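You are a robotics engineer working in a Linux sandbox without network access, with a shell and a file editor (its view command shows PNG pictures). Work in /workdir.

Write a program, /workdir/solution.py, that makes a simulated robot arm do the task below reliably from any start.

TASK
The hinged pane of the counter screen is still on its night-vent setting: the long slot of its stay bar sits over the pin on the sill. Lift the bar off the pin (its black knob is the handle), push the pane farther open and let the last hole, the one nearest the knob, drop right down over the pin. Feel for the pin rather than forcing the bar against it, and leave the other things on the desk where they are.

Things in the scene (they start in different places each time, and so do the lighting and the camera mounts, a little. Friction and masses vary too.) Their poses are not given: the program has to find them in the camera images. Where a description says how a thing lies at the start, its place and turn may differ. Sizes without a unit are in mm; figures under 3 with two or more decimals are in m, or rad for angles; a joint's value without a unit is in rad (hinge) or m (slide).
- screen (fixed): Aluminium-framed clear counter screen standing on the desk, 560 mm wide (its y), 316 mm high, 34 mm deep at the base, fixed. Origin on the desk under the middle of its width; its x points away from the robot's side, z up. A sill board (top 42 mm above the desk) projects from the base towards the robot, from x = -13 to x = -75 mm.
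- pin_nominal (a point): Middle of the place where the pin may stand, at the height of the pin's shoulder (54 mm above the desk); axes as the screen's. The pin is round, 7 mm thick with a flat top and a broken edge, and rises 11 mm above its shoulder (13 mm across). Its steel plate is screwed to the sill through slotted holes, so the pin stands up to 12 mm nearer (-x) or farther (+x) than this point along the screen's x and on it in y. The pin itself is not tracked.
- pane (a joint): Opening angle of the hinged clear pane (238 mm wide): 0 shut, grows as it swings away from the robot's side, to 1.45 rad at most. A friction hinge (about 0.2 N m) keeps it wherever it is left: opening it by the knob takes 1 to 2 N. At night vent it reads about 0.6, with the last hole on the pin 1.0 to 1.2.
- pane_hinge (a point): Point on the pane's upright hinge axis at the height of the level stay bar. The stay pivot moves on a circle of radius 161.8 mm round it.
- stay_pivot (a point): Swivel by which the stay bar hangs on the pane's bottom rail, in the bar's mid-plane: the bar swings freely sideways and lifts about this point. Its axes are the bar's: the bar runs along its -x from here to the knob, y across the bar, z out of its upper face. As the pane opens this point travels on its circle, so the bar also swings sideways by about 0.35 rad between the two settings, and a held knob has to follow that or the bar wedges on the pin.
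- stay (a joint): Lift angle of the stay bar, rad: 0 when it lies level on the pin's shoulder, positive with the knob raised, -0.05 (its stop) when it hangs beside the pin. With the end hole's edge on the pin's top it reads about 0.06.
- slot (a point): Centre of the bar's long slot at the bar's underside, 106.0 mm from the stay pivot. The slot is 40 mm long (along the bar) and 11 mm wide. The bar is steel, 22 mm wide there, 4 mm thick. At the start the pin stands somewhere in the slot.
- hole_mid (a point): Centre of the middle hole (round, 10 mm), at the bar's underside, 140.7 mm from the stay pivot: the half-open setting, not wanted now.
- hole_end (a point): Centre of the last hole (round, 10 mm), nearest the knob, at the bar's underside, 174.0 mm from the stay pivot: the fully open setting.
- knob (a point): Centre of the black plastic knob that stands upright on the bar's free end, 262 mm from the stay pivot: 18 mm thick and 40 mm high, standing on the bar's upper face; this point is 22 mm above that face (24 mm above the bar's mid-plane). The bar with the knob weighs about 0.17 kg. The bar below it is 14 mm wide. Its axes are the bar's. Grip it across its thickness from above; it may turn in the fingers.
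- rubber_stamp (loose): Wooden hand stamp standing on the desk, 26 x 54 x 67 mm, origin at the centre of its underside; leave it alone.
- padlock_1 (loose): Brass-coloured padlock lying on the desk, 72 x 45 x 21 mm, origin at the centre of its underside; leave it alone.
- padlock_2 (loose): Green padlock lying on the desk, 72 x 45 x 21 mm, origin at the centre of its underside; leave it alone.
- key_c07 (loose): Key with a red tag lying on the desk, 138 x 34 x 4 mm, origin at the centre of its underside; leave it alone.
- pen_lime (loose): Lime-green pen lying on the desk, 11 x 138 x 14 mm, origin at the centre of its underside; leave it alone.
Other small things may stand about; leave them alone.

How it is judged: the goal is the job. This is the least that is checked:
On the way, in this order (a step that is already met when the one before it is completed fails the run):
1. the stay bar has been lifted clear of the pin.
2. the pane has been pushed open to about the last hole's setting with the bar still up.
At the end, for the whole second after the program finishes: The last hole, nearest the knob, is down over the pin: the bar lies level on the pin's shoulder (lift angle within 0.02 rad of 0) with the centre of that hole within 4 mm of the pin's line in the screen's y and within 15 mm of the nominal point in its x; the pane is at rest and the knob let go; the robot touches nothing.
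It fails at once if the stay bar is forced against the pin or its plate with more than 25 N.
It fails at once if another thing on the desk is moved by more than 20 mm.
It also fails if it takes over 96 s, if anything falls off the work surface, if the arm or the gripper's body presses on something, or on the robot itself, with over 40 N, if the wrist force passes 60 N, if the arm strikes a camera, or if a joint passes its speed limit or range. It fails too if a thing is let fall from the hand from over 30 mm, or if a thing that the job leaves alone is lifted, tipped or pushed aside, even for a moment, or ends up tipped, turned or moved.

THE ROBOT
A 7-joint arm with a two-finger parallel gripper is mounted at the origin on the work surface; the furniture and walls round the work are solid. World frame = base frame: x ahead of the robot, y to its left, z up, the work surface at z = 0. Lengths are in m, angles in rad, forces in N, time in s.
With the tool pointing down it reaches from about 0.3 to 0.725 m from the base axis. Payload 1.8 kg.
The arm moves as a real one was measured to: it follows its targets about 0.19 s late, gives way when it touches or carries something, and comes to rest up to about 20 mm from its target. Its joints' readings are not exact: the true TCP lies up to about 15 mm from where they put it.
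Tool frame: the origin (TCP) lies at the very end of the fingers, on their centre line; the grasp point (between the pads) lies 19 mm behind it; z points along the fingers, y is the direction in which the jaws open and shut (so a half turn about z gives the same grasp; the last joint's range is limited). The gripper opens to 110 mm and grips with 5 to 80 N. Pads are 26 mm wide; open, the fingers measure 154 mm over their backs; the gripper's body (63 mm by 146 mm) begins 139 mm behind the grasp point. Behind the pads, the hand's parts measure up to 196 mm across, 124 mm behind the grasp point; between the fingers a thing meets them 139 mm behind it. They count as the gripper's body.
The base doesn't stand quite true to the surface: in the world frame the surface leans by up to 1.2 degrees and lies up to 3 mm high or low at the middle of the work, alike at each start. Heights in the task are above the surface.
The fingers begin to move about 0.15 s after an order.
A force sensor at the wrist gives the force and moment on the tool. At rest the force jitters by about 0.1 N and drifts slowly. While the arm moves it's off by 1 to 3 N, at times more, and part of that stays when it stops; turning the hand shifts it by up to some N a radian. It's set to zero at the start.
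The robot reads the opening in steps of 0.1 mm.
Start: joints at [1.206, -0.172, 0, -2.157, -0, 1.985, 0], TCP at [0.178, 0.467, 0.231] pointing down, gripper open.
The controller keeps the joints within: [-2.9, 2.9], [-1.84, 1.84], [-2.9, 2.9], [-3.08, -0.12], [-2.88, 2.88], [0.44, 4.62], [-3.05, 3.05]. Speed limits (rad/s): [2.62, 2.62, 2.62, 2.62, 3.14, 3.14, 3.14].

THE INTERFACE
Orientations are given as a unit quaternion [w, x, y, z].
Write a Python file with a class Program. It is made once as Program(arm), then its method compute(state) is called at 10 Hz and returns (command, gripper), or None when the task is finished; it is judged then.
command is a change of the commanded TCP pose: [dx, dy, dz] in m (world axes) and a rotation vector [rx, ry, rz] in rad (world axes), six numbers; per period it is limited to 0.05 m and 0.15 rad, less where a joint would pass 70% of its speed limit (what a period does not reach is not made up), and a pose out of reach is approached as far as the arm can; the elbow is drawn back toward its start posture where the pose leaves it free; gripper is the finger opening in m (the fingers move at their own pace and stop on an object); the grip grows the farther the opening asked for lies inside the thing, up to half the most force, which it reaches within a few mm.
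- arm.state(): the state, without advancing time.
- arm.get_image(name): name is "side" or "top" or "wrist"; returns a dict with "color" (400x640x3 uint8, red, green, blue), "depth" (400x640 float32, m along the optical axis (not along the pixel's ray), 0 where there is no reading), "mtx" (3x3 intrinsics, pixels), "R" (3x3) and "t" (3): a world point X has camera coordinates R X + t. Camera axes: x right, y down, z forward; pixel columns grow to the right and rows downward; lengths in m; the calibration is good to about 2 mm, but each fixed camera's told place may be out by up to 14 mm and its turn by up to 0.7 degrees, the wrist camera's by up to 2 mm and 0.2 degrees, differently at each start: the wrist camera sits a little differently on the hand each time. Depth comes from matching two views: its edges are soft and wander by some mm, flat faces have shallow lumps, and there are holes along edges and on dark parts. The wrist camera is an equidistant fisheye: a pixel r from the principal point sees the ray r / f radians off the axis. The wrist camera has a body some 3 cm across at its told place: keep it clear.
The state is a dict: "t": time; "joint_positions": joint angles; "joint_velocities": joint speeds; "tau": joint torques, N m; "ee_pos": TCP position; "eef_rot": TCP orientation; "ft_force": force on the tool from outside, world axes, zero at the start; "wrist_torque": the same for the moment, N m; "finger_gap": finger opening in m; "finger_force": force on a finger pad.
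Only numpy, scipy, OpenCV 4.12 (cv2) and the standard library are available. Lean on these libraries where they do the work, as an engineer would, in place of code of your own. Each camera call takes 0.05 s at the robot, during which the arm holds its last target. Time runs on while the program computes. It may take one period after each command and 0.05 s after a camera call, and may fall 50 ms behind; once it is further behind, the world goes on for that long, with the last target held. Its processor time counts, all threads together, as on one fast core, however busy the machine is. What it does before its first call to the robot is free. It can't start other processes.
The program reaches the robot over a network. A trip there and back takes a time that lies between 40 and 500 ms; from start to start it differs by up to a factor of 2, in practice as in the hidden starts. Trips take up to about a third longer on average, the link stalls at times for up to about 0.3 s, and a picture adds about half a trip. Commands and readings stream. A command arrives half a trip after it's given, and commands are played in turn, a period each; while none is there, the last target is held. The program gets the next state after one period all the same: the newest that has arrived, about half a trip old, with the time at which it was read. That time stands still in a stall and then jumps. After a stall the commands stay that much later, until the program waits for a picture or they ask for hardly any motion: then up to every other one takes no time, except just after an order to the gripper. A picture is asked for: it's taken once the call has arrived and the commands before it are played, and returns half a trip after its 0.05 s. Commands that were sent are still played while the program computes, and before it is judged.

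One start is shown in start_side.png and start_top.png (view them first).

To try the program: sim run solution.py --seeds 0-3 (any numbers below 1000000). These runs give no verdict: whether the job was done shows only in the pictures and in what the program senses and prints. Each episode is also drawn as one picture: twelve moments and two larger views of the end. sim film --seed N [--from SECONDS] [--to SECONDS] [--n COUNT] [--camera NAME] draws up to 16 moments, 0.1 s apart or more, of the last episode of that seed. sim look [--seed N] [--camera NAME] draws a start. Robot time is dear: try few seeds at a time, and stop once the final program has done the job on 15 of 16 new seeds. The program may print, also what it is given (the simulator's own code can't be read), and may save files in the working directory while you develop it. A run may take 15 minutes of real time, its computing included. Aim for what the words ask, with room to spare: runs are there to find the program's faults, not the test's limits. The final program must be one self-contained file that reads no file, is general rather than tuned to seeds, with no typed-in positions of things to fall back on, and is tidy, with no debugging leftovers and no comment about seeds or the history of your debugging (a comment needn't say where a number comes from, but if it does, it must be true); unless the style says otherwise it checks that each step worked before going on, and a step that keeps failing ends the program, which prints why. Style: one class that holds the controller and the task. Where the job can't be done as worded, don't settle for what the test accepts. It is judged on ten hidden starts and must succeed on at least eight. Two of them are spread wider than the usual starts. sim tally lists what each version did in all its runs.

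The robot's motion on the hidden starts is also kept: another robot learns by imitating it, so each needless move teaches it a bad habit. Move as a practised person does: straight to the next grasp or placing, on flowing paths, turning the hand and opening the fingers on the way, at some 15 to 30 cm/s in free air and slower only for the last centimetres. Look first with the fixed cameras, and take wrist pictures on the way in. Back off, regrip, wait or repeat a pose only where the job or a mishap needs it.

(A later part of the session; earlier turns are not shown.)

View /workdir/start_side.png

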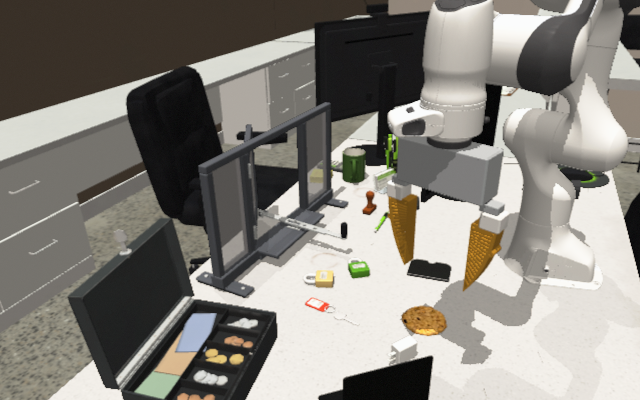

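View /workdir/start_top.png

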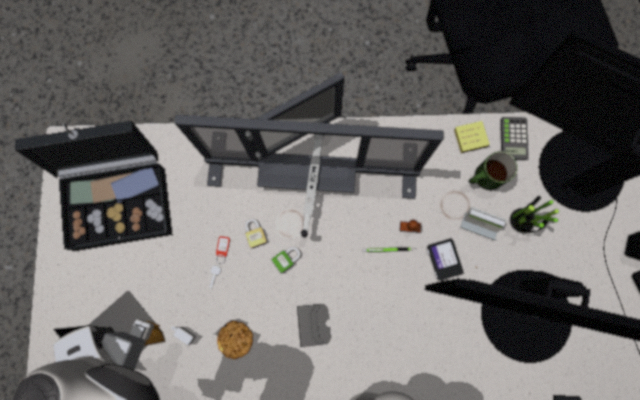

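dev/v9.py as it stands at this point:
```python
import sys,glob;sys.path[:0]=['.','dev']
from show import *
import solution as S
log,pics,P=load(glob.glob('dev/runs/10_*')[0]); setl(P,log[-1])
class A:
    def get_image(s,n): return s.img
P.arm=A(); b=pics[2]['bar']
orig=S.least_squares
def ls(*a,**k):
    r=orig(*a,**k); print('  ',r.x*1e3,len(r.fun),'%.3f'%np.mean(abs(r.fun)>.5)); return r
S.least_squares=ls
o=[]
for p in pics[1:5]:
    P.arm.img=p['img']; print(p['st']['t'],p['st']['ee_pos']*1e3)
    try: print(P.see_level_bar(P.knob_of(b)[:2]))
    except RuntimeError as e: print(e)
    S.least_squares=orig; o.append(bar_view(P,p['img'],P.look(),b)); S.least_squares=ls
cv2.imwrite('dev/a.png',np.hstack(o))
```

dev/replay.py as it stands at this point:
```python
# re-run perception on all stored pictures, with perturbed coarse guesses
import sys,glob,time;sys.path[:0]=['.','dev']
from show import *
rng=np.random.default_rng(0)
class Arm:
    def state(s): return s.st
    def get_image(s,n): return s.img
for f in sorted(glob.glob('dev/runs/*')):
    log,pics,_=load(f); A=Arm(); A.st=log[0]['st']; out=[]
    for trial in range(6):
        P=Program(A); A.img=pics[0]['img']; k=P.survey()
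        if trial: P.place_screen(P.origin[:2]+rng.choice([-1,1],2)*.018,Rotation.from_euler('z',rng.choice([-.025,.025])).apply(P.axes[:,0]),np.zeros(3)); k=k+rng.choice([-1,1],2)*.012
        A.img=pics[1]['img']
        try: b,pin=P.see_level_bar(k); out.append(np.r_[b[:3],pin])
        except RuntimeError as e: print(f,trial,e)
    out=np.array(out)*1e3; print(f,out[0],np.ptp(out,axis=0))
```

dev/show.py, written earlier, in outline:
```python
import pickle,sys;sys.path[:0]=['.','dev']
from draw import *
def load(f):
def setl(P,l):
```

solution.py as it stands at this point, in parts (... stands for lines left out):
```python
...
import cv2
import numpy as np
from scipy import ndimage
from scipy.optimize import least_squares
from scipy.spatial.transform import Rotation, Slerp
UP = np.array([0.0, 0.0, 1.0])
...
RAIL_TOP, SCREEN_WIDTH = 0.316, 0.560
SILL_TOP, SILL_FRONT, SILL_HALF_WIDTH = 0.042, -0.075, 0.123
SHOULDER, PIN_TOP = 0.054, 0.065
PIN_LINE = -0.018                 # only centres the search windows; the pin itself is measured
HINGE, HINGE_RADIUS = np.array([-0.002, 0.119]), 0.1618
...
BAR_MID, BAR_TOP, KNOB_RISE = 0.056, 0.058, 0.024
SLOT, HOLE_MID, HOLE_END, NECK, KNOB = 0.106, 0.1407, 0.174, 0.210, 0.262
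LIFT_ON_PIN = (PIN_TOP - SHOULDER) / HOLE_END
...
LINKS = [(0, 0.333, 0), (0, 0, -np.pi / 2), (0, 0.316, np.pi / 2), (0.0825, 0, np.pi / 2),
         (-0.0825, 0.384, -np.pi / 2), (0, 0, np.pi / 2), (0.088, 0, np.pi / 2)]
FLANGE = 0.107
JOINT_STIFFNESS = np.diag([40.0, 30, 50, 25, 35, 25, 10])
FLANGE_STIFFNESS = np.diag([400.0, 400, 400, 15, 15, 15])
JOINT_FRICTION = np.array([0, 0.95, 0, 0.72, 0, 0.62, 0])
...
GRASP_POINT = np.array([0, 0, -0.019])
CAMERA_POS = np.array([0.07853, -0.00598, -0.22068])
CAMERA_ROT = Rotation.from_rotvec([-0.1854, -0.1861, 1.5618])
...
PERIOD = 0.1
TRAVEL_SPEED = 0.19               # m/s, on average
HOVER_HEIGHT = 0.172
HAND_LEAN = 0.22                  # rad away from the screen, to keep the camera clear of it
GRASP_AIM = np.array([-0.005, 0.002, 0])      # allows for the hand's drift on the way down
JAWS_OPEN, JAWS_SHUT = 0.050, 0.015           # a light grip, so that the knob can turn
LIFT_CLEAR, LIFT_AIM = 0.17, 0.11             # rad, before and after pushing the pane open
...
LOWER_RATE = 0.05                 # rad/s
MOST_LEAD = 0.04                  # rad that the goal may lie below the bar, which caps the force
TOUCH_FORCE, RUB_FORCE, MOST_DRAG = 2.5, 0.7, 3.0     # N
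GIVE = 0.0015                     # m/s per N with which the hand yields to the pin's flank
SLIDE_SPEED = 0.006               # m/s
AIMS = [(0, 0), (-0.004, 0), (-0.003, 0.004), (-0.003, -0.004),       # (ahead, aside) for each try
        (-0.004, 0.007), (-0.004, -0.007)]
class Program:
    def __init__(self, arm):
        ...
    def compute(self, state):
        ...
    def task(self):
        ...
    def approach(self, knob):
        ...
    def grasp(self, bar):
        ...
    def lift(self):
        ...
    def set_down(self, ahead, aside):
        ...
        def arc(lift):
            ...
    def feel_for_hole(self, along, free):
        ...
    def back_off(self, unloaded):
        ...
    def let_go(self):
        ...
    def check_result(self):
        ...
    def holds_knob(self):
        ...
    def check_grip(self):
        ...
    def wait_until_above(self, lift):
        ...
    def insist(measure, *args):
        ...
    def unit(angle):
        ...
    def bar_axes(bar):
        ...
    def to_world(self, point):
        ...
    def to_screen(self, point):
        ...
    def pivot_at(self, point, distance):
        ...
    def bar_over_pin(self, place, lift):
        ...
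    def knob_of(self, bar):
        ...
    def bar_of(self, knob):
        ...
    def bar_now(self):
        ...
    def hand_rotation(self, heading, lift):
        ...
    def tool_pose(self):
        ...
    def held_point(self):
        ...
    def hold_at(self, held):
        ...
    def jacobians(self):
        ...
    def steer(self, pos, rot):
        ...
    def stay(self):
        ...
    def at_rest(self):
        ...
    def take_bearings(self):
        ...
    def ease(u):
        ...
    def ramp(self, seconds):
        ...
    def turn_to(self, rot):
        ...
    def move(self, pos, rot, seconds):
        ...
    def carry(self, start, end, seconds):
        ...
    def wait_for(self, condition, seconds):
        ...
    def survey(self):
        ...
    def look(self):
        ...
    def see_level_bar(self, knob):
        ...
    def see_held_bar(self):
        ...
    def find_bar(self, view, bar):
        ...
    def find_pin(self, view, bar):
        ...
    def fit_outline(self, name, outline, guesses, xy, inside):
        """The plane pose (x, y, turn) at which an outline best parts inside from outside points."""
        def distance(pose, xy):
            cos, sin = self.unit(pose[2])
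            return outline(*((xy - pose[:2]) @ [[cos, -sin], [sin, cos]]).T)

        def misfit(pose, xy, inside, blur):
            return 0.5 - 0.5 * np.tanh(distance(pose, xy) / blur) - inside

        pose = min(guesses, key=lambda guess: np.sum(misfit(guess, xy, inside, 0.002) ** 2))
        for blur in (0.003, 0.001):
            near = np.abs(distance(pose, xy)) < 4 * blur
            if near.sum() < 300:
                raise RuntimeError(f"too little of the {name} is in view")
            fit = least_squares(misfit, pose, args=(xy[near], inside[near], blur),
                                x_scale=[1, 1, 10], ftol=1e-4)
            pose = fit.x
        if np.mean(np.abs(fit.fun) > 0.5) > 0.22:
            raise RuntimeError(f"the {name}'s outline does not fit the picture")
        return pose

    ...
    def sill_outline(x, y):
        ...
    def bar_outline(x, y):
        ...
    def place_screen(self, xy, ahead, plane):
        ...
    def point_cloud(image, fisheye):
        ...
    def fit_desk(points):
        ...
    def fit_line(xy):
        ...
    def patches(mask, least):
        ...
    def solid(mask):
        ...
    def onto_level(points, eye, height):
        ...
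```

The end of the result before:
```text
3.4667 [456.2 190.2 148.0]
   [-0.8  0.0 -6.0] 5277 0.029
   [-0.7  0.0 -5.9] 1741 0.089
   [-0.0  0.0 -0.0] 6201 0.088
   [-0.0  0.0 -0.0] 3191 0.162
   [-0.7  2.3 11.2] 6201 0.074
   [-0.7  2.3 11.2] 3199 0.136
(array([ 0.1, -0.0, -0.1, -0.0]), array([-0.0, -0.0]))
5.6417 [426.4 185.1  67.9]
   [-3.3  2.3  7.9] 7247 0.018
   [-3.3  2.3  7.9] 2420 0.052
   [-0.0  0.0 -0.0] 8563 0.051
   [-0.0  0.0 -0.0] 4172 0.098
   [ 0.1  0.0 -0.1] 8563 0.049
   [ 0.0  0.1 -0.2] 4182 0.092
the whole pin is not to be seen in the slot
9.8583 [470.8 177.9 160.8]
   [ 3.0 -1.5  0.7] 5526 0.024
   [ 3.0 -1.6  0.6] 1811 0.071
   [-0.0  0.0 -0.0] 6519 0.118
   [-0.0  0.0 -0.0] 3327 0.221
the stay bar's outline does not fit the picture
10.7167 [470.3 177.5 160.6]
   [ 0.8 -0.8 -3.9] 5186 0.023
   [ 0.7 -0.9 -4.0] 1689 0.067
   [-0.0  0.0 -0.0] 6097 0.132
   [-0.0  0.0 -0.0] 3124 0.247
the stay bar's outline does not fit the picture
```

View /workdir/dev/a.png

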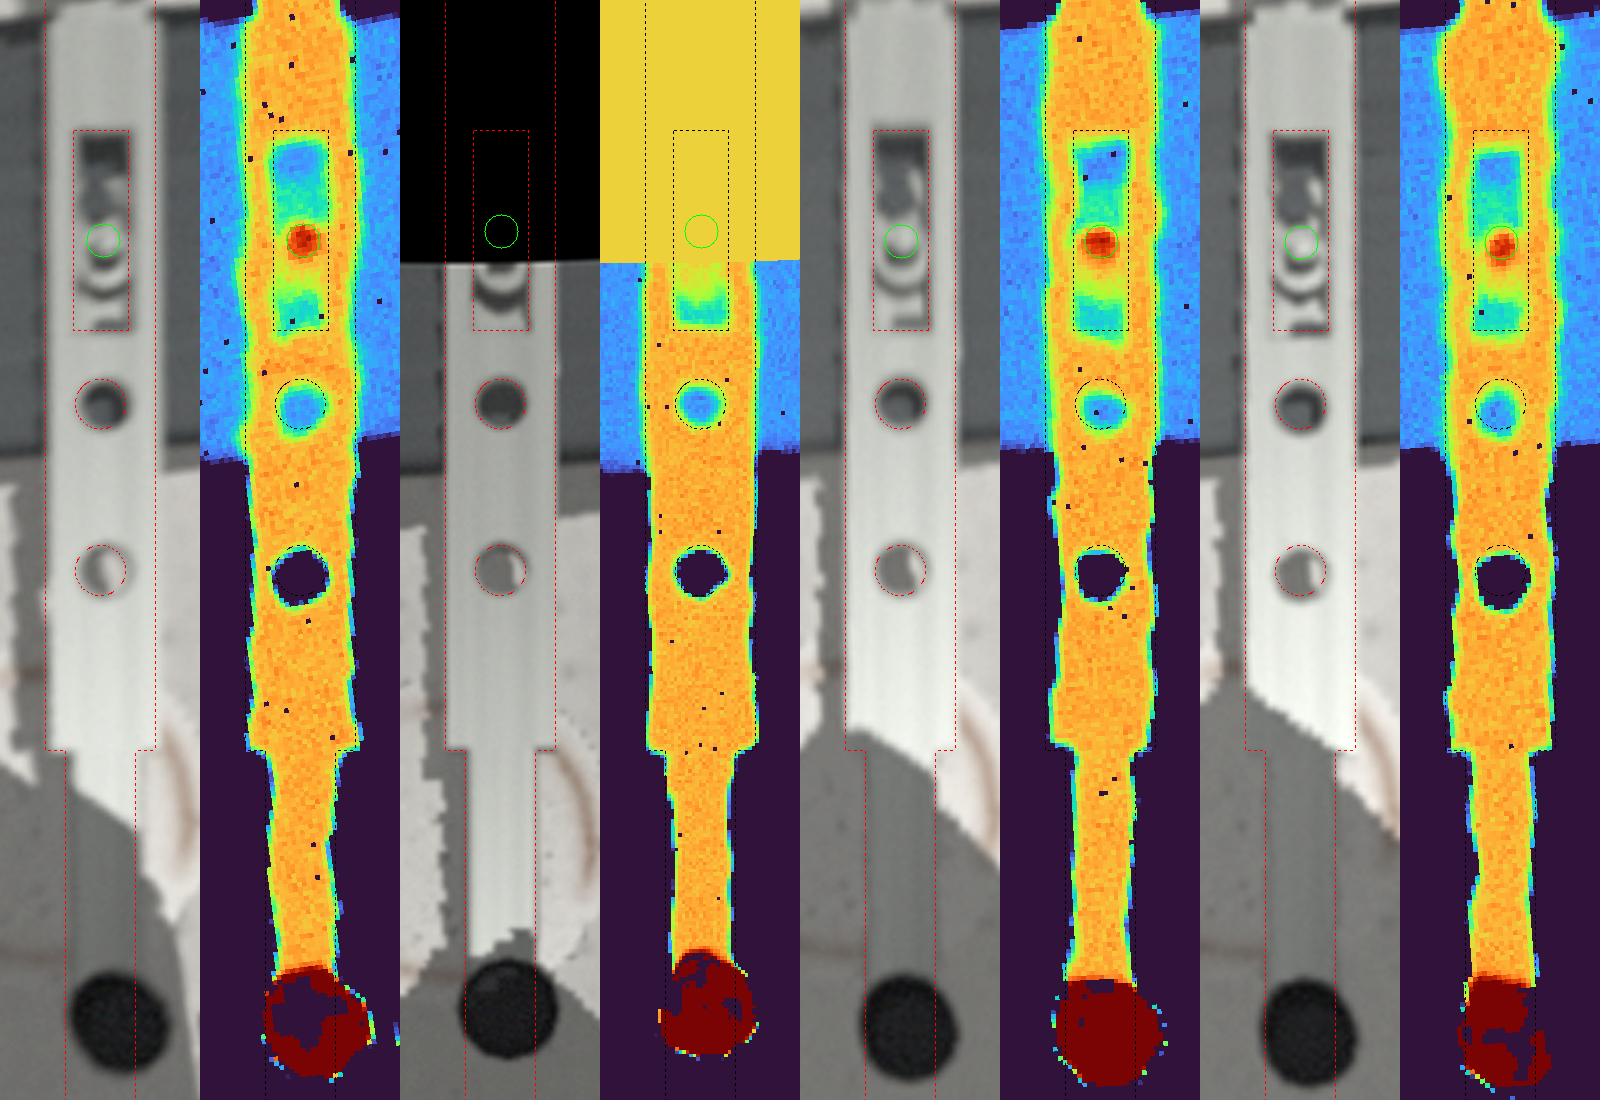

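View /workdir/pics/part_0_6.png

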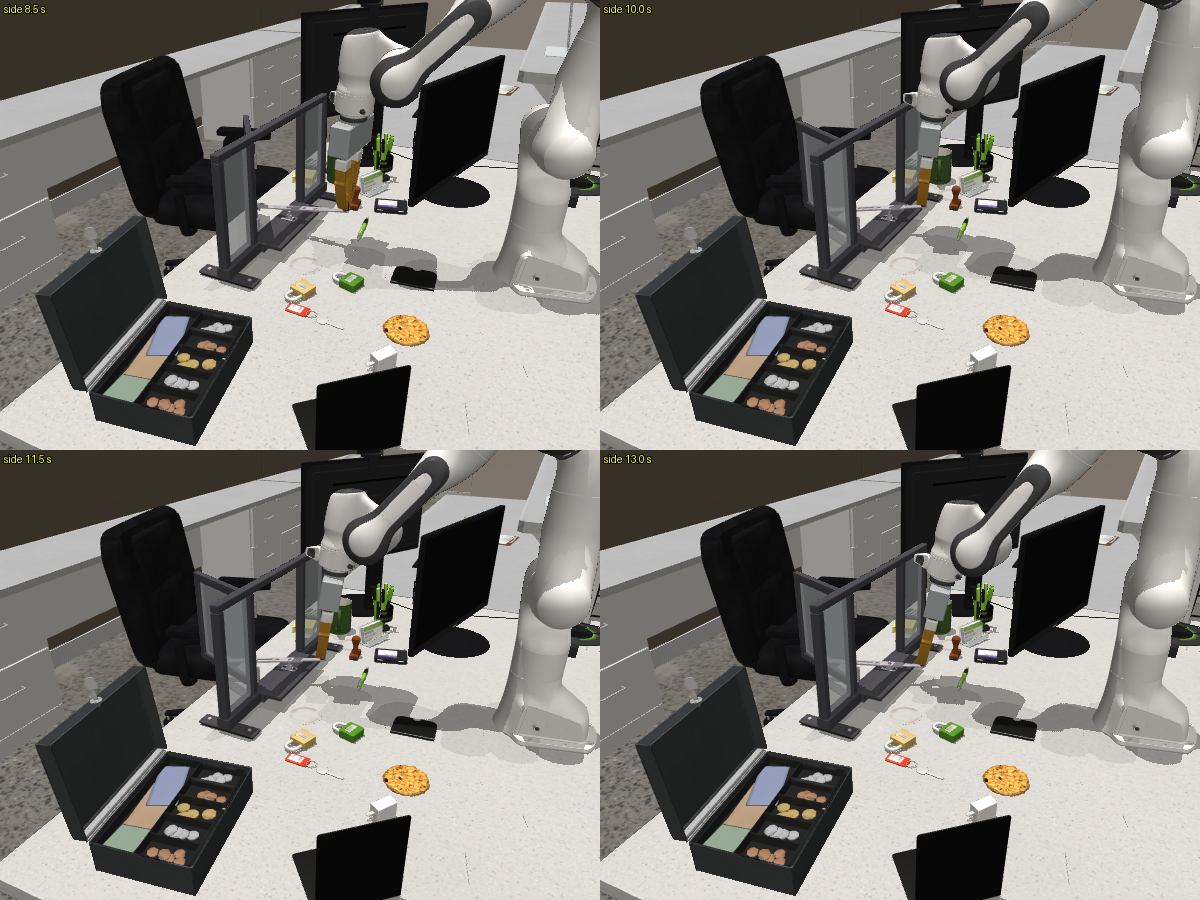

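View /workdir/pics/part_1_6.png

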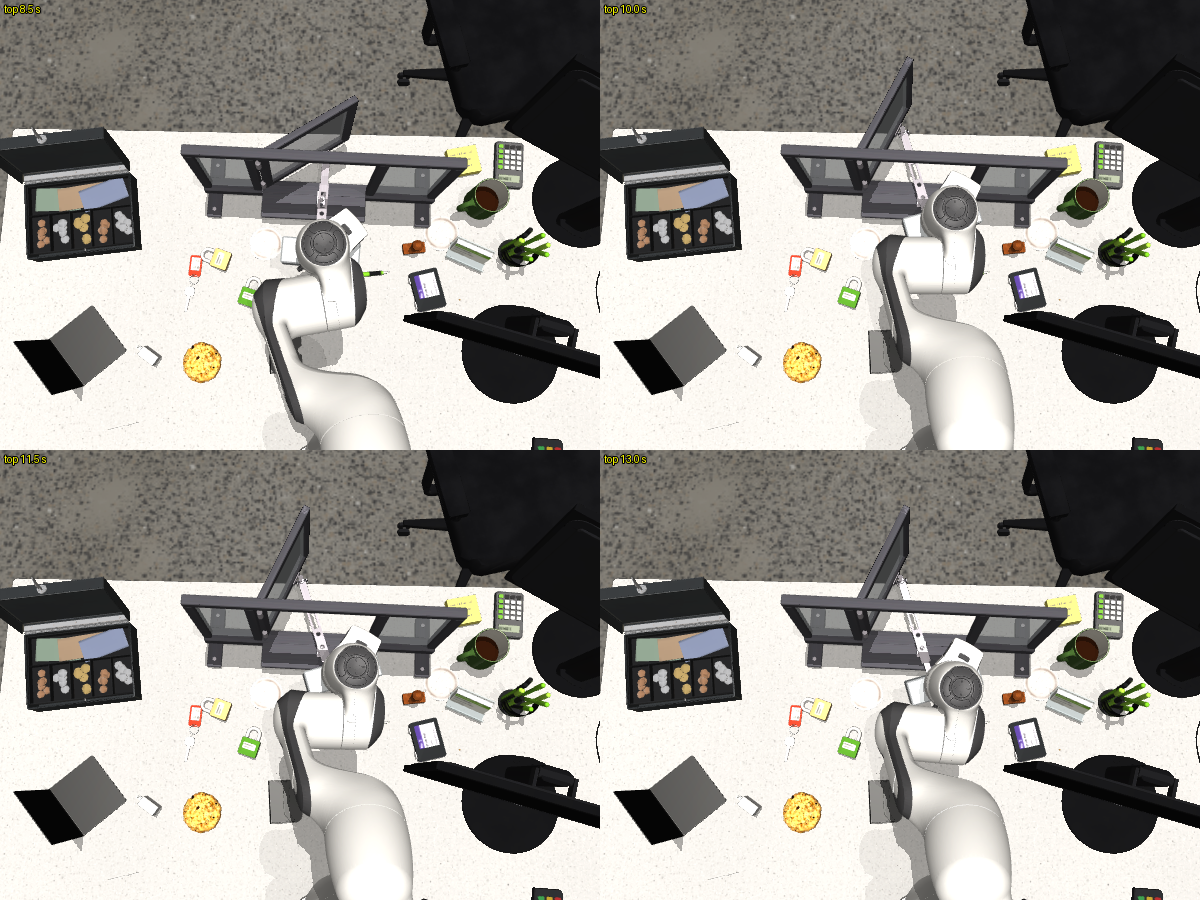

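```bash
cd /workdir; python3 - <<'E'
s=open('solution.py').read()
a='''            fit = least_squares(misfit, pose, args=(xy[near], inside[near], blur),
                                x_scale=[1, 1, 10], ftol=1e-4)
            pose = fit.x
'''
b='''            fit = least_squares(lambda change: misfit(pose + change, xy[near], inside[near], blur),
                                np.zeros(3), x_scale=[blur, blur, 10 * blur], ftol=1e-5)
            pose = pose + fit.x
'''
assert a in s
s=s.replace(a,b).replace("> 0.5) > 0.22:","> 0.5) > 0.24:")
open('solution.py','w').write(s)
E
python3 dev/v9.py | tail -16; python3 dev/replay.py
cat solution.py dev/tail.py > dev/t.py; sed -n '/^    n=0/,$p' dev/inj_g.py >> dev/t.py; mv dev/t.py dev/inj_g.py
sim run dev/inj_g.py --seeds 19; python3 dev/show.py $(ls -t dev/runs/*|head -1) approach,grasp,lift,carry,let_go 3 | cut -c1-125
```

```text
9.8583 [470.8 177.9 160.8]
   [-3.3  0.0  0.7] 5525 0.024
   [-0.0 -0.0 -0.1] 1813 0.071
   [-1.0  4.9 24.5] 6521 0.078
   [-0.1  0.1  1.0] 3338 0.143
   [ 0.0 -0.1 -1.0] 6533 0.077
   [-0.1  0.1  1.0] 3332 0.143
(array([ 0.1, -0.0, -0.1, -0.0]), array([-0.0, -0.0]))
10.7167 [470.3 177.5 160.6]
   [-3.2 -0.1 -3.9] 5186 0.022
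   [-0.0 -0.1 -0.0] 1689 0.067
   [-1.5  5.7 28.6] 6095 0.082
   [ 0.0 -0.0 -0.3] 3148 0.150
   [-0.0  0.1  0.6] 6110 0.081
   [-0.0  0.0  0.0] 3125 0.149
(array([ 0.1, -0.0, -0.1, -0.0]), array([-0.0, -0.0]))
dev/runs/0_1236.pkl [ 71.2 -26.0 -63.4 -29.8 -18.3] [0.0 0.1 0.1 0.0 0.0]
dev/runs/10_1929.pkl [ 70.2 -26.2 -72.9 -39.8 -18.3] [0.0 0.2 0.5 0.0 0.2]
dev/runs/1_1322.pkl [ 69.9 -27.0 -76.8 -32.8 -18.0] [0.0 0.1 0.1 0.0 0.1]
dev/runs/2_1325.pkl [ 74.2 -23.7 -44.6 -46.4 -18.5] [0.0 0.1 0.4 0.0 0.1]
dev/runs/3_1321.pkl [ 68.5 -26.9 -86.5 -37.2 -18.3] [0.0 0.1 0.2 0.0 0.1]
dev/runs/4_1460.pkl [ 75.2 -23.4 -36.6 -34.7 -17.4] [0.1 0.2 0.4 0.0 0.1]
dev/runs/5_1461.pkl [ 73.3 -24.6 -55.9 -24.6 -18.4] [0.0 0.3 0.4 0.0 0.3]
dev/runs/6_1462.pkl [ 68.3 -27.2 -87.3 -46.9 -17.6] [0.0 0.1 0.3 0.0 0.1]
dev/runs/7_1811.pkl [ 75.7 -23.0 -30.4 -43.5 -18.7] [0.0 0.3 0.2 0.0 0.3]
dev/runs/8_1834.pkl [ 67.9 -27.8 -89.8 -33.9 -19.9] [0.0 0.3 0.4 0.0 0.3]
dev/runs/9_1857.pkl [ 71.5 -25.7 -65.9 -33.9 -17.6] [0.0 0.1 0.4 0.0 0.0]
seed 19: ran (63.06 s, 0.88 s of it while the program computed)
  peaks (forces smoothed over 0.04 s; joint_speed as a share of its limit): {'wrist_N': 8.58, 'joint_speed': 0.18}
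  printed:
    grasp False
    grasp True
    Stopped: the last hole did not go down over the pin
    /workdir/dev/runs/11_2050.pkl
seed 19 drawn, picture: /workdir/pics/film_37_19.png
1 run
15.03 set_down goal    0.5    3.9   29.4 | at  -30.6   26.1   38.5 | d  134.1 side   2.2 lift 0.148 | F   -0.9   -0.6   -0.4 
16.22 set_down goal   -0.3    2.0   25.9 | at   -2.1    3.4   29.7 | d  167.4 side   0.4 lift 0.114 | F   -0.8   -1.3   -0.8 
16.52 set_down goal    2.6    0.2   22.0 | at   -2.1    3.4   29.7 | d  167.4 side   0.4 lift 0.114 | F   -0.8   -1.3   -0.7 
16.82 set_down goal    2.4   -0.0   19.0 | at   -1.3    3.6   29.3 | d  168.3 side   0.8 lift 0.113 | F   -1.2   -1.3   -0.5 
17.12 set_down goal    1.8    0.0   15.2 | at    0.3    2.6   24.6 | d  170.9 side   0.9 lift 0.094 | F   -1.3   -1.4   -0.5 
17.42 set_down goal    1.3   -0.0   11.3 | at    1.9    1.7   20.6 | d  173.1 side   0.9 lift 0.079 | F   -1.3   -0.7   -0.7 
17.71 set_down goal    0.8   -0.0    7.4 | at    1.4    2.4   17.6 | d  173.2 side   1.3 lift 0.067 | F   -0.9   -1.1   -0.7 
18.02 feel_for goal    1.0   -0.0   13.8 | at    1.3    2.5   16.7 | d  173.2 side   1.4 lift 0.064 | F   -2.3   -1.3    3.2 
18.32 feel_for goal    2.8   -0.0   13.5 | at    1.2    2.6   16.4 | d  173.2 side   1.5 lift 0.063 | F   -3.0   -1.3    5.3 
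18.62 feel_for goal    4.6   -0.0   13.2 | at    1.3    2.6   16.7 | d  173.2 side   1.5 lift 0.064 | F   -2.1   -1.3    2.7 
18.92 feel_for goal    6.4   -0.0   12.9 | at    1.3    2.6   16.8 | d  173.2 side   1.5 lift 0.064 | F   -2.1   -0.9    2.2 
19.22 feel_for goal    8.1   -0.0   12.6 | at    1.4    2.6   16.8 | d  173.3 side   1.5 lift 0.064 | F   -2.7   -1.1    2.5 
19.52 feel_for goal    9.9   -0.0   12.3 | at    1.5    2.5   16.7 | d  173.4 side   1.5 lift 0.064 | F   -3.6   -1.0    3.2 
19.82 feel_for goal    9.9   -0.0   12.0 | at    1.6    2.5   16.7 | d  173.5 side   1.5 lift 0.064 | F   -4.6   -1.1    3.9 
20.12 feel_for goal    9.9   -0.0   11.7 | at    1.7    2.5   16.6 | d  173.6 side   1.5 lift 0.064 | F   -5.4   -0.8    4.3 
20.42 back_off goal   11.0    0.3   14.7 | at    1.7    2.4   16.5 | d  173.7 side   1.5 lift 0.063 | F   -5.9   -0.8    5.0 
20.71 back_off goal    6.6   -0.2   25.2 | at    1.7    2.4   16.5 | d  173.7 side   1.5 lift 0.063 | F   -5.8   -0.7    5.0 
21.02 back_off goal    3.9    0.3   28.6 | at    1.8    2.4   16.5 | d  173.7 side   1.5 lift 0.063 | F   -6.2   -1.1    4.8 
21.32 back_off goal   -9.0    6.6   28.6 | at    2.7   -0.3   21.7 | d  173.8 side  -0.3 lift 0.083 | F    0.3   -1.3   -1.4 
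21.62 back_off goal  -18.1   11.2   28.6 | at    4.8   -1.9   32.1 | d  173.9 side  -1.3 lift 0.123 | F    1.0   -0.9   -1.3 
24.01 set_down goal   -3.3    3.6   27.7 | at   -3.2    3.8   29.0 | d  166.4 side   0.4 lift 0.112 | F   -0.9   -1.3   -0.7 
24.30 set_down goal   -2.1    2.5   23.8 | at   -3.2    3.8   29.0 | d  166.4 side   0.4 lift 0.111 | F   -0.8   -0.9   -0.6 
24.61 set_down goal   -1.4    1.6   20.0 | at   -3.2    3.8   29.0 | d  166.4 side   0.4 lift 0.112 | F   -0.7   -1.1   -0.8 
24.91 set_down goal   -1.8    1.6   17.2 | at   -3.0    3.6   27.5 | d  166.9 side   0.4 lift 0.106 | F   -0.4   -1.1   -0.2 
25.21 set_down goal   -2.4    1.7   13.3 | at   -2.8    3.5   22.3 | d  168.1 side   0.7 lift 0.086 | F   -0.5   -1.0   -0.6 
25.51 set_down goal   -3.0    1.7    9.4 | at   -2.9    4.0   18.7 | d  168.6 side   1.1 lift 0.072 | F   -1.2   -0.8   -0.6 
25.81 feel_for goal   -3.0    1.6   12.7 | at   -3.1    4.2   17.4 | d  168.6 side   1.3 lift 0.067 | F   -1.8   -1.6    2.2 
26.11 feel_for goal   -1.7    1.6   14.2 | at   -3.2    4.2   17.2 | d  168.6 side   1.3 lift 0.066 | F   -2.5   -1.1    4.6 
26.41 feel_for goal    0.1    1.6   13.9 | at   -3.2    4.3   17.2 | d  168.5 side   1.3 lift 0.066 | F   -1.6   -1.1    3.5 
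26.70 feel_for goal    1.9    1.5   13.6 | at   -3.1    4.3   17.5 | d  168.6 side   1.3 lift 0.067 | F   -1.7   -0.8    1.9 
27.01 feel_for goal    3.6    1.5   13.3 | at   -3.1    4.3   17.4 | d  168.6 side   1.3 lift 0.067 | F   -2.5   -1.0    2.5 
27.31 feel_for goal    5.4    1.5   13.0 | at   -3.0    4.2   17.4 | d  168.7 side   1.3 lift 0.067 | F   -3.4   -0.3    3.3 
27.61 feel_for goal    6.0    1.5   12.7 | at   -2.9    4.1   17.3 | d  168.9 side   1.3 lift 0.066 | F   -4.2   -0.6    3.8 
27.91 feel_for goal    6.0    1.5   12.4 | at   -2.7    4.0   17.3 | d  169.1 side   1.3 lift 0.066 | F   -5.0   -0.7    4.7 
28.21 back_off goal    8.2   -0.2   12.7 | at   -2.3    3.9   17.2 | d  169.4 side   1.3 lift 0.066 | F   -5.7   -1.0    4.9 
28.51 back_off goal    6.4   -0.3   22.0 | at   -2.3    3.8   17.2 | d  169.4 side   1.3 lift 0.066 | F   -5.7   -1.1    5.0 
28.81 back_off goal    5.2   -0.4   28.6 | at   -2.4    3.8   17.2 | d  169.4 side   1.3 lift 0.066 | F   -5.5   -1.1    5.1 
29.11 back_off goal   -4.0    4.2   28.6 | at   -1.0    2.4   19.2 | d  170.5 side   0.6 lift 0.074 | F    0.1   -1.2   -1.7 
29.41 back_off goal  -16.8   10.5   28.6 | at    1.2   -0.1   30.3 | d  170.7 side  -0.9 lift 0.117 | F    0.1   -1.0   -1.1 
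30.91 set_down goal    0.1    2.0   28.7 | at  -11.8    9.3   29.3 | d  157.4 side   1.1 lift 0.113 | F   -1.1   -1.4   -0.7 
32.09 set_down goal   -1.5    4.1   25.2 | at   -2.1    3.4   29.1 | d  167.5 side   0.4 lift 0.112 | F   -0.9   -1.1   -0.7 
32.39 set_down goal   -0.3    5.1   21.3 | at   -2.1    3.3   29.1 | d  167.5 side   0.4 lift 0.112 | F   -0.8   -1.0   -0.6 
32.69 set_down goal   -0.6    5.2   18.3 | at   -2.2    3.3   28.6 | d  167.5 side   0.4 lift 0.110 | F   -1.0   -1.3   -0.6 
32.99 set_down goal   -1.2    5.2   14.7 | at   -1.6    4.3   24.1 | d  169.0 side   1.5 lift 0.093 | F   -0.8   -1.0   -0.8 
33.29 set_down goal   -1.7    5.2   10.8 | at   -1.1    5.3   20.1 | d  170.1 side   2.4 lift 0.077 | F   -0.9   -1.1   -0.8 
33.59 feel_for goal   -2.0    5.2    9.8 | at   -1.6    5.9   17.3 | d  170.1 side   2.8 lift 0.066 | F   -1.9   -1.9    2.6 
33.89 feel_for goal   -1.3    5.2   14.2 | at   -1.7    6.0   17.2 | d  170.0 side   2.9 lift 0.066 | F   -1.8   -2.1    3.6 
34.19 feel_for goal    0.5    5.2   13.9 | at   -1.7    6.1   16.9 | d  170.0 side   2.9 lift 0.065 | F   -2.4   -1.8    5.6 
34.49 feel_for goal    2.3    5.1   13.6 | at   -1.6    6.0   17.4 | d  170.0 side   2.9 lift 0.067 | F   -1.4   -1.5    2.1 
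34.79 feel_for goal    4.1    5.1   13.3 | at   -1.6    6.0   17.4 | d  170.0 side   2.9 lift 0.067 | F   -1.8   -1.6    1.9 
35.08 feel_for goal    5.9    5.1   13.0 | at   -1.6    6.0   17.3 | d  170.1 side   2.9 lift 0.066 | F   -2.8   -1.3    2.9 
35.39 feel_for goal    7.1    5.1   12.7 | at   -1.5    5.9   17.3 | d  170.2 side   2.8 lift 0.066 | F   -3.9   -0.8    3.4 
35.69 feel_for goal    7.1    5.1   12.4 | at   -1.3    5.8   17.2 | d  170.4 side   2.8 lift 0.066 | F   -4.6   -0.9    4.0 
35.99 feel_for goal    7.1    5.1   12.1 | at   -1.0    5.7   17.2 | d  170.7 side   2.9 lift 0.066 | F   -5.2   -1.6    4.6 
36.29 back_off goal    7.7    2.1   18.3 | at   -1.0    5.7   17.1 | d  170.8 side   2.9 lift 0.066 | F   -5.6   -1.6    5.1 
36.59 back_off goal    5.4   -0.1   27.7 | at   -1.0    5.7   17.1 | d  170.8 side   2.9 lift 0.066 | F   -5.9   -1.5    5.2 
36.89 back_off goal    0.5    1.9   28.6 | at   -0.5    5.7   17.7 | d  171.2 side   3.0 lift 0.068 | F   -1.0   -1.3   -0.9 
37.18 back_off goal  -13.5    8.8   28.6 | at    1.1    2.2   25.9 | d  171.4 side   0.8 lift 0.100 | F    0.5   -0.9   -1.6 
39.88 set_down goal   -2.0    1.9   26.4 | at   -2.2    3.0   29.0 | d  167.5 side   0.2 lift 0.112 | F   -0.7   -1.3   -0.5 
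40.17 set_down goal   -0.7   -1.6   22.6 | at   -2.2    3.0   29.0 | d  167.5 side   0.2 lift 0.112 | F   -0.8   -1.3   -0.5 
40.48 set_down goal   -0.7   -2.8   18.7 | at   -2.2    3.0   28.9 | d  167.5 side   0.2 lift 0.111 | F   -0.5   -1.1   -0.4 
40.77 set_down goal   -1.1   -2.8   15.9 | at   -1.9    1.7   25.9 | d  168.4 side  -0.4 lift 0.100 | F   -0.9   -0.7   -0.4 
41.08 set_down goal   -1.7   -2.8   12.0 | at   -1.8   -0.3   21.0 | d  169.5 side  -1.4 lift 0.080 | F   -1.0   -0.8   -0.4 
41.37 set_down goal   -2.2   -2.8    8.1 | at   -2.3    0.1   17.7 | d  169.5 side  -1.2 lift 0.068 | F   -1.1   -0.7   -0.5 
41.67 feel_for goal   -2.1   -2.8   12.4 | at   -2.4    0.1   17.2 | d  169.5 side  -1.1 lift 0.066 | F   -2.1   -1.0    2.9 
41.98 feel_for goal   -0.9   -2.8   14.1 | at   -2.4    0.2   17.0 | d  169.5 side  -1.1 lift 0.065 | F   -2.7   -0.9    5.4 
42.27 feel_for goal    0.9   -2.9   13.8 | at   -2.5    0.2   17.1 | d  169.4 side  -1.1 lift 0.065 | F   -1.9   -0.7    4.3 
42.58 feel_for goal    2.7   -2.9   13.5 | at   -2.4    0.3   17.3 | d  169.5 side  -1.1 lift 0.066 | F   -1.7   -0.6    2.1 
42.88 feel_for goal    4.5   -2.9   13.2 | at   -2.3    0.2   17.3 | d  169.5 side  -1.1 lift 0.066 | F   -2.6   -0.4    2.6 
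43.17 feel_for goal    6.3   -2.9   12.9 | at   -2.2    0.1   17.3 | d  169.6 side  -1.1 lift 0.066 | F   -3.4    0.4    3.4 
43.48 feel_for goal    6.3   -2.9   12.6 | at   -2.1    0.0   17.2 | d  169.8 side  -1.1 lift 0.066 | F   -4.3    0.0    3.9 
43.77 feel_for goal    6.3   -2.9   12.3 | at   -1.9   -0.1   17.2 | d  169.9 side  -1.2 lift 0.066 | F   -5.1   -0.4    4.5 
44.08 back_off goal    7.9   -3.6   15.1 | at   -1.8   -0.1   17.1 | d  170.1 side  -1.1 lift 0.066 | F   -5.7   -0.5    5.1 
44.38 back_off goal    5.8   -1.2   25.3 | at   -1.8   -0.1   17.1 | d  170.1 side  -1.1 lift 0.066 | F   -5.8   -0.4    5.1 
44.67 back_off goal    3.9    0.3   28.6 | at   -1.7   -0.1   17.2 | d  170.1 side  -1.1 lift 0.066 | F   -5.2   -0.7    4.2 
44.98 back_off goal   -9.0    6.6   28.6 | at   -0.4   -1.6   22.5 | d  170.6 side  -2.0 lift 0.086 | F   -0.2   -1.0   -0.8 
45.27 back_off goal  -18.1   11.1   28.6 | at    2.0   -2.6   33.9 | d  170.7 side  -2.6 lift 0.131 | F    1.0   -0.7   -0.8 
47.67 set_down goal   -2.9    3.3   27.7 | at   -2.9    3.0   29.0 | d  166.8 side  -0.0 lift 0.112 | F   -1.0   -1.0   -0.5 
47.97 set_down goal   -1.9    6.4   23.8 | at   -2.9    3.0   29.0 | d  166.8 side  -0.0 lift 0.112 | F   -1.2   -1.2   -0.5 
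48.27 set_down goal   -1.3    8.6   20.0 | at   -2.9    3.0   29.0 | d  166.8 side  -0.0 lift 0.112 | F   -1.0   -1.0   -0.5 
48.57 set_down goal   -1.7    8.6   17.2 | at   -2.7    3.3   27.5 | d  167.3 side   0.3 lift 0.106 | F   -1.1   -1.2   -0.2 
48.86 set_down goal   -2.3    8.7   13.3 | at   -2.0    4.3   22.5 | d  168.9 side   1.4 lift 0.086 | F   -0.8   -1.0   -0.3 
49.17 set_down goal   -2.8    8.7    9.4 | at   -1.7    5.2   18.8 | d  169.7 side   2.2 lift 0.072 | F   -0.6   -1.3   -0.5 
49.47 feel_for goal   -2.8    8.6   12.7 | at   -2.0    5.5   17.3 | d  169.7 side   2.4 lift 0.066 | F   -1.6   -1.3    2.0 
49.77 feel_for goal   -1.6    8.6   14.1 | at   -2.1    5.5   17.1 | d  169.7 side   2.5 lift 0.065 | F   -2.8   -1.2    4.5 
50.07 feel_for goal    0.2    8.6   13.8 | at   -2.1    5.6   17.1 | d  169.6 side   2.5 lift 0.066 | F   -1.5   -1.0    3.5 
50.36 feel_for goal    2.0    8.5   13.5 | at   -2.0    5.6   17.3 | d  169.7 side   2.5 lift 0.066 | F   -1.6   -0.9    2.1 
50.67 feel_for goal    3.8    8.5   13.2 | at   -2.0    5.6   17.3 | d  169.7 side   2.5 lift 0.066 | F   -2.3   -0.9    2.6 
50.96 feel_for goal    5.6    8.5   12.9 | at   -1.9    5.6   17.3 | d  169.8 side   2.6 lift 0.066 | F   -3.2   -0.9    3.3 
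51.27 feel_for goal    6.8    8.5   12.6 | at   -1.8    5.6   17.2 | d  169.9 side   2.6 lift 0.066 | F   -4.2   -1.0    3.9 
51.57 feel_for goal    6.7    8.5   12.3 | at   -1.8    5.6   17.2 | d  170.0 side   2.6 lift 0.066 | F   -5.2   -1.1    4.6 
51.87 feel_for goal    6.7    8.5   12.0 | at   -1.5    5.6   17.1 | d  170.2 side   2.6 lift 0.066 | F   -5.9   -1.1    5.0 
52.17 back_off goal    7.5    4.3   18.3 | at   -1.4    5.6   17.1 | d  170.4 side   2.7 lift 0.065 | F   -5.9   -1.6    5.1 
52.47 back_off goal    5.4    0.1   27.7 | at   -1.4    5.6   17.1 | d  170.4 side   2.7 lift 0.065 | F   -6.0   -1.6    5.2 
52.77 back_off goal    0.5    1.9   28.6 | at   -0.7    5.6   17.7 | d  170.9 side   2.9 lift 0.068 | F   -0.9   -1.3   -0.9 
53.07 back_off goal  -13.5    8.9   28.6 | at    0.9    2.1   26.1 | d  171.2 side   0.7 lift 0.100 | F    0.1   -1.0   -0.8 
55.75 set_down goal   -3.2    1.9   26.5 | at   -3.4    3.7   29.1 | d  166.2 side   0.3 lift 0.112 | F   -0.6   -1.4   -0.7 
56.05 set_down goal   -1.8   -3.6   22.6 | at   -3.4    3.7   29.1 | d  166.2 side   0.3 lift 0.112 | F   -0.6   -1.2   -0.6 
56.35 set_down goal   -1.7   -5.4   18.7 | at   -3.4    3.7   29.0 | d  166.2 side   0.3 lift 0.111 | F   -0.6   -1.3   -0.7 
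56.65 set_down goal   -2.1   -5.4   16.0 | at   -3.0    0.8   26.0 | d  167.3 side  -1.3 lift 0.100 | F   -0.7   -1.1   -0.2 
56.95 set_down goal   -2.7   -5.3   12.1 | at   -3.0   -2.8   21.0 | d  168.3 side  -3.4 lift 0.081 | F   -1.1   -1.1   -0.3 
57.25 set_down goal   -3.2   -5.3    8.2 | at   -3.4   -2.6   17.7 | d  168.4 side  -3.2 lift 0.068 | F   -1.4   -1.1    0.5 
57.54 feel_for goal   -3.3   -5.3    8.9 | at   -3.5   -2.5   17.3 | d  168.3 side  -3.2 lift 0.066 | F   -2.6   -1.3    3.0 
57.85 feel_for goal   -2.5   -5.4   14.2 | at   -3.6   -2.5   17.1 | d  168.3 side  -3.1 lift 0.066 | F   -2.8   -1.3    5.7 
58.15 feel_for goal   -0.8   -5.4   13.9 | at   -3.6   -2.4   17.0 | d  168.3 side  -3.1 lift 0.065 | F   -2.7   -0.9    6.5 
58.45 feel_for goal    1.0   -5.5   13.6 | at   -3.5   -2.4   17.5 | d  168.3 side  -3.1 lift 0.067 | F   -1.3   -0.6    2.2 
58.75 feel_for goal    2.8   -5.5   13.3 | at   -3.5   -2.5   17.4 | d  168.4 side  -3.1 lift 0.067 | F   -2.3   -0.3    3.0 
59.05 feel_for goal    4.6   -5.5   13.0 | at   -3.4   -2.7   17.4 | d  168.5 side  -3.2 lift 0.067 | F   -3.3    0.3    3.7 
59.35 feel_for goal    4.6   -5.5   12.7 | at   -3.2   -2.7   17.4 | d  168.6 side  -3.2 lift 0.067 | F   -4.0    0.1    4.0 
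59.65 feel_for goal    4.6   -5.5   12.4 | at   -3.1   -2.9   17.3 | d  168.8 side  -3.3 lift 0.066 | F   -5.0   -0.1    4.7 
59.95 back_off goal    6.6   -5.7   15.2 | at   -2.9   -2.9   17.2 | d  168.9 side  -3.2 lift 0.066 | F   -5.4   -0.5    5.1 
60.25 back_off goal    5.5   -1.7   25.3 | at   -2.9   -2.9   17.2 | d  168.9 side  -3.2 lift 0.066 | F   -5.4   -0.6    5.3 
60.55 back_off goal    3.9    0.3   28.6 | at   -2.8   -2.9   17.3 | d  169.0 side  -3.2 lift 0.066 | F   -5.1   -0.8    4.4 
60.85 back_off goal   -9.0    6.6   28.6 | at   -1.7   -4.3   21.8 | d  169.4 side  -4.1 lift 0.084 | F   -0.6   -0.7   -0.8 
61.15 back_off goal  -18.1   11.1   28.6 | at    0.8   -5.1   33.6 | d  169.5 side  -4.5 lift 0.129 | F   -0.2   -1.0   -1.1 
3.4667 bar [ 70.2 -26.2 -72.9  -2.3] guess [ 79.2 -28.9 -81.5   0.0] err 0.00 origin [649.7 165.8  13.7]
5.6417 bar [ 70.9 -26.6 -75.3  -1.6] guess [ 70.2 -26.4 -74.5   0.0] err 0.00 origin [646.7 168.5  13.5]
9.8833 bar [ 69.7 -27.7 -81.7  -2.4] guess [ 70.0 -28.9 -84.9   0.0] err 0.00 origin [649.7 166.5  13.7]
12.1083 bar [ 70.5 -25.9 -75.2  -1.5] guess [ 69.9 -23.5 -63.4   0.0] err 0.00 origin [647.2 167.4  13.3]
15.825 bar [114.7   6.8 164.2 120.0] guess [115.0   7.2 168.2 119.8] err 0.00 origin [650.1 164.2  12.8]
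23.825 bar [116.4   8.9 176.4 112.5] guess [116.4   8.6 174.0 112.5] err 0.00 origin [650.3 163.8  12.8]
31.7167 bar [117.1  10.4 184.8 112.9] guess [117.2   9.8 182.7 112.7] err 0.00 origin [650.4 163.6  12.7]
39.6 bar [117.1  10.1 184.3 112.5] guess [117.2  10.5 185.2 112.6] err 0.00 origin [650.3 163.6  12.7]
47.4833 bar [116.7   9.3 181.2 112.5] guess [116.6   9.5 183.0 112.6] err 0.00 origin [650.2 163.8  12.8]
55.475 bar [116.1   9.1 178.6 112.7] guess [116.4   9.0 177.3 112.4] err 0.00 origin [650.1 163.8  12.8]
pin [-45.8 -20.1] hinge [ -2.3 119.3] held [  9.2  -0.3 -23.7]
```

```bash
cd /workdir; cat > dev/v10.py <<'E'
import sys,glob;sys.path[:0]=['.','dev']
from show import *
np.set_printoptions(precision=2)
for f,t0,t1 in (('7_',6.5,10.2),('11_',16,18),('11_',47.5,49.6),('11_',55.6,57.6),('4_',8.9,11)):
  log,pics,P=load(glob.glob('dev/runs/'+f+'*')[0]); print(f)
  for i,l in enumerate(log):
    st=l['st']
    if t0<st['t']<t1 and i%2==0:
        setl(P,l); P.held=np.zeros(3); J,Jf=P.jacobians(); pos,rot=P.tool_pose(); c=log[i-6]
        e=np.r_[c['sent']-pos,(Rotation.from_quat(c['srot'])*rot.inv()).as_rotvec()]
        eq=np.insert(np.linalg.solve(np.delete(J,2,1),e),2,0); K=JOINT_STIFFNESS+Jf.T@FLANGE_STIFFNESS@Jf
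        print('%.2f'%st['t'],l['ph'][:5],'Ke',(K@eq)[[0,2,4,6]],'tau',st['tau'][[0,2,4,6]],'dq',(st['joint_positions']-log[i-1]['st']['joint_positions'])[[0,2,4,6]]*1e3,'q3 %.3f'%st['joint_positions'][2])
E
python3 dev/v10.py
```

```text
7_
6.70 carry Ke [-0.37 -0.28  1.08 -0.36] tau [ 0.43  0.05  1.35 -0.27] dq [-0.01 -0.43  3.93 -3.99] q3 -0.067
6.90 carry Ke [-0.50 -0.36  1.13 -0.35] tau [-0.06 -0.14  1.31 -0.43] dq [ 0.01 -0.69  1.30 -6.29] q3 -0.067
7.10 carry Ke [-1.24 -0.75  0.81 -0.50] tau [-0.94 -0.49  1.10 -0.41] dq [ -0.02  -3.43   0.74 -17.51] q3 -0.073
7.30 carry Ke [-1.62 -0.93  0.40 -0.68] tau [-0.96 -0.25  0.85 -0.40] dq [ -2.74  -7.16   0.01 -30.14] q3 -0.086
7.50 carry Ke [-1.33 -0.73  0.19 -0.76] tau [-0.58  0.22  0.81 -0.43] dq [ -5.75  -6.67   0.01 -37.00] q3 -0.100
8.35 set_d Ke [0.73 0.23 1.00 1.08] tau [-0.42  0.57  1.12 -0.47] dq [ -23.76  -11.51   -0.01 -125.22] q3 -0.117
8.55 set_d Ke [-0.36 -0.27  0.71 -0.03] tau [-0.32  0.70  1.09 -0.48] dq [ 0.02 -0.00 -0.01 -0.10] q3 -0.117
8.75 set_d Ke [-0.80 -0.48  0.59 -0.47] tau [-0.61  0.88  1.14 -0.39] dq [ 0.00  0.01  0.01 -0.08] q3 -0.117
8.95 set_d Ke [-0.48 -0.24  0.07 -0.37] tau [-0.60  1.67  0.53 -0.39] dq [-0.53  0.03  0.00 -0.02] q3 -0.117
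9.15 set_d Ke [-0.44 -0.19 -0.13 -0.35] tau [-0.67  1.66  0.57 -0.32] dq [-3.41  2.53  0.01  0.01] q3 -0.114
9.35 set_d Ke [-0.55 -0.25 -0.26 -0.34] tau [-0.83  1.44  0.33 -0.33] dq [-4.24  3.81 -0.01  0.01] q3 -0.107
9.55 set_d Ke [-0.61 -0.29 -0.43 -0.29] tau [-0.84  1.44  0.16 -0.25] dq [-4.14  4.10  0.00  0.01] q3 -0.099
9.75 set_d Ke [-0.62 -0.27 -0.62 -0.22] tau [-0.77  1.32 -0.13 -0.21] dq [-4.38  4.45  0.01  0.01] q3 -0.091
9.95 set_d Ke [-0.57 -0.22 -0.82 -0.15] tau [-0.76  1.44 -0.23 -0.05] dq [-4.26  4.05 -0.39 -0.01] q3 -0.082
10.15 feel_ Ke [-0.49 -0.18 -0.89 -0.03] tau [-0.70  1.34 -0.24  0.08] dq [-4.60  4.29 -2.40  0.00] q3 -0.075
11_
16.12 set_d Ke [0.65 0.32 1.01 0.70] tau [-0.23  0.27  1.29 -0.48] dq [-0.00 -0.00 -0.02 -0.13] q3 -0.072
16.32 set_d Ke [-0.53 -0.35  0.80 -0.33] tau [-0.33  0.28  1.32 -0.42] dq [-0.00  0.01  0.01 -0.03] q3 -0.072
16.52 set_d Ke [-0.73 -0.47  0.74 -0.48] tau [-0.16  0.40  1.18 -0.43] dq [-0.00 -0.01 -0.01  0.00] q3 -0.072
16.72 set_d Ke [-0.67 -0.39  0.16 -0.46] tau [-0.40  0.60  0.72 -0.39] dq [ 0.01 -0.00 -0.00 -0.01] q3 -0.072
16.92 set_d Ke [-1.02 -0.63  0.02 -0.46] tau [-0.66  0.71  0.57 -0.40] dq [-0.59  0.01 -0.01 -0.34] q3 -0.072
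17.12 set_d Ke [-0.96 -0.59 -0.11 -0.42] tau [-0.75  0.94  0.51 -0.32] dq [-1.80  0.00 -0.00 -1.67] q3 -0.072
17.31 set_d Ke [-0.61 -0.34 -0.31 -0.34] tau [-0.67  1.22  0.18 -0.30] dq [-1.13  0.00 -0.00 -1.08] q3 -0.072
17.52 set_d Ke [-0.53 -0.28 -0.44 -0.30] tau [-0.75  1.17  0.14 -0.36] dq [-1.13  1.14 -0.00  0.00] q3 -0.070
17.71 set_d Ke [-0.52 -0.26 -0.66 -0.23] tau [-0.80  1.16 -0.00 -0.19] dq [-1.70  1.77 -0.00  0.00] q3 -0.067
17.92 feel_ Ke [-0.42 -0.18 -0.86 -0.17] tau [-0.64  1.23 -0.17 -0.15] dq [-2.20  1.86 -0.78  0.01] q3 -0.063
11_
47.67 set_d Ke [-0.54 -0.45  0.59  0.15] tau [-0.40 -0.37  0.99 -0.42] dq [ -0.00 -15.15   0.00 -61.10] q3 0.006
47.87 set_d Ke [-0.96 -0.69  0.58 -0.25] tau [-0.42 -0.36  0.94 -0.28] dq [ 0.01 -0.02  0.01  0.00] q3 0.006
48.07 set_d Ke [-1.12 -0.78  0.57 -0.41] tau [-0.42 -0.35  1.06 -0.28] dq [-0.00  0.01 -0.00 -0.01] q3 0.006
48.27 set_d Ke [-1.01 -0.67  0.47 -0.43] tau [-0.31 -0.33  1.01 -0.36] dq [ 0.01 -0.01 -0.01 -0.03] q3 0.006
48.47 set_d Ke [-0.44 -0.24  0.21 -0.32] tau [-0.05  0.05  0.82 -0.31] dq [-0.01 -0.02 -0.01 -0.06] q3 0.006
48.67 set_d Ke [ 0.17  0.20 -0.05 -0.21] tau [ 0.38  0.52  0.54 -0.17] dq [-0.02 -0.00 -0.01  0.01] q3 0.006
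48.86 set_d Ke [ 0.48  0.42 -0.31 -0.12] tau [ 0.84  0.94  0.22 -0.07] dq [ 0.00 -0.02 -0.01  0.00] q3 0.006
49.07 set_d Ke [ 0.48  0.41 -0.49 -0.07] tau [0.87 0.97 0.02 0.02] dq [-0.01  0.01  0.00 -0.02] q3 0.006
49.27 set_d Ke [ 0.52  0.45 -0.73 -0.00] tau [ 0.89  0.97 -0.27  0.00] dq [ 0.00  0.02 -0.00  0.02] q3 0.006
49.47 feel_ Ke [ 0.51  0.44 -0.85  0.11] tau [ 0.77  0.84 -0.23  0.11] dq [ 0.01  0.02 -2.22 -0.01] q3 0.006
11_
55.75 set_d Ke [-0.90 -0.67  0.60 -0.07] tau [-0.62 -0.36  1.01 -0.42] dq [ 0.02  0.03  0.00 -0.03] q3 -0.000
55.95 set_d Ke [-1.20 -0.85  0.60 -0.37] tau [-0.52 -0.35  1.17 -0.34] dq [0.01 0.00 0.03 0.01] q3 -0.000
56.15 set_d Ke [-1.24 -0.87  0.59 -0.41] tau [-0.59 -0.43  1.09 -0.38] dq [ 0.00 -0.01  0.01  0.01] q3 -0.000
56.35 set_d Ke [-1.68 -1.12  0.44 -0.54] tau [-0.87 -0.41  1.01 -0.27] dq [-0.00 -0.19 -0.01 -3.27] q3 -0.001
56.55 set_d Ke [-2.25 -1.52  0.35 -0.46] tau [-0.88 -0.55  0.98 -0.40] dq [-0.92 -1.43 -0.02 -3.21] q3 -0.003
56.75 set_d Ke [-2.21 -1.49  0.25 -0.38] tau [-0.81 -0.62  0.80 -0.32] dq [-1.99 -1.55 -0.01 -4.08] q3 -0.006
56.95 set_d Ke [-1.63 -1.08  0.06 -0.27] tau [-0.83 -0.55  0.65 -0.33] dq [-1.53 -0.58 -0.01 -2.25] q3 -0.008
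57.15 set_d Ke [-1.52 -1.01 -0.06 -0.23] tau [-0.94 -0.63  0.52 -0.32] dq [-0.07 -0.01 -0.00  0.01] q3 -0.008
57.34 set_d Ke [-1.42 -0.92 -0.31 -0.17] tau [-1.02 -0.50  0.24 -0.17] dq [-0.33 -0.00 -0.01 -0.00] q3 -0.008
57.54 feel_ Ke [-1.28 -0.80 -0.57 -0.12] tau [-0.84 -0.30 -0.01 -0.15] dq [-0.43 -0.01  0.02 -0.00] q3 -0.008
4_
9.19 set_d Ke [0.90 0.40 0.82 1.65] tau [-0.21  0.77  1.26 -0.42] dq [ -31.56   -3.24   34.30 -188.66] q3 -0.121
9.38 set_d Ke [-0.09 -0.11  0.79  0.16] tau [-0.31  0.71  1.30 -0.41] dq [-0.00 -0.01  0.01 -0.09] q3 -0.121
9.59 set_d Ke [-0.48 -0.31  0.78 -0.43] tau [-0.43  0.82  1.31 -0.38] dq [ 0.01 -0.00  0.01 -0.02] q3 -0.121
9.79 set_d Ke [-0.25 -0.15  0.34 -0.26] tau [-0.41  1.29  0.96 -0.19] dq [-0.00 -0.01 -0.01  0.00] q3 -0.121
9.99 set_d Ke [-0.33 -0.21  0.40 -0.28] tau [-0.58  1.43  0.93 -0.20] dq [-2.29  2.15 -0.02 -0.00] q3 -0.119
10.18 set_d Ke [-0.41 -0.27  0.47 -0.31] tau [-0.66  1.22  0.97 -0.24] dq [-3.36  3.17 -0.00  0.01] q3 -0.113
10.38 set_d Ke [-0.47 -0.31  0.53 -0.32] tau [-0.78  1.21  0.99 -0.24] dq [-3.24  3.19  0.01 -0.01] q3 -0.107
10.58 set_d Ke [-0.54 -0.36  0.59 -0.33] tau [-0.75  1.22  1.25 -0.20] dq [-2.77  2.70 -0.00 -0.23] q3 -0.101
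10.79 set_d Ke [-0.54 -0.36  0.63 -0.33] tau [-0.59  1.14  1.27 -0.28] dq [-2.89  2.62  0.01 -0.39] q3 -0.095
10.98 set_d Ke [-0.53 -0.37  0.69 -0.33] tau [-0.73  1.13  1.27 -0.30] dq [-2.71  2.45  0.03 -0.44] q3 -0.090
```

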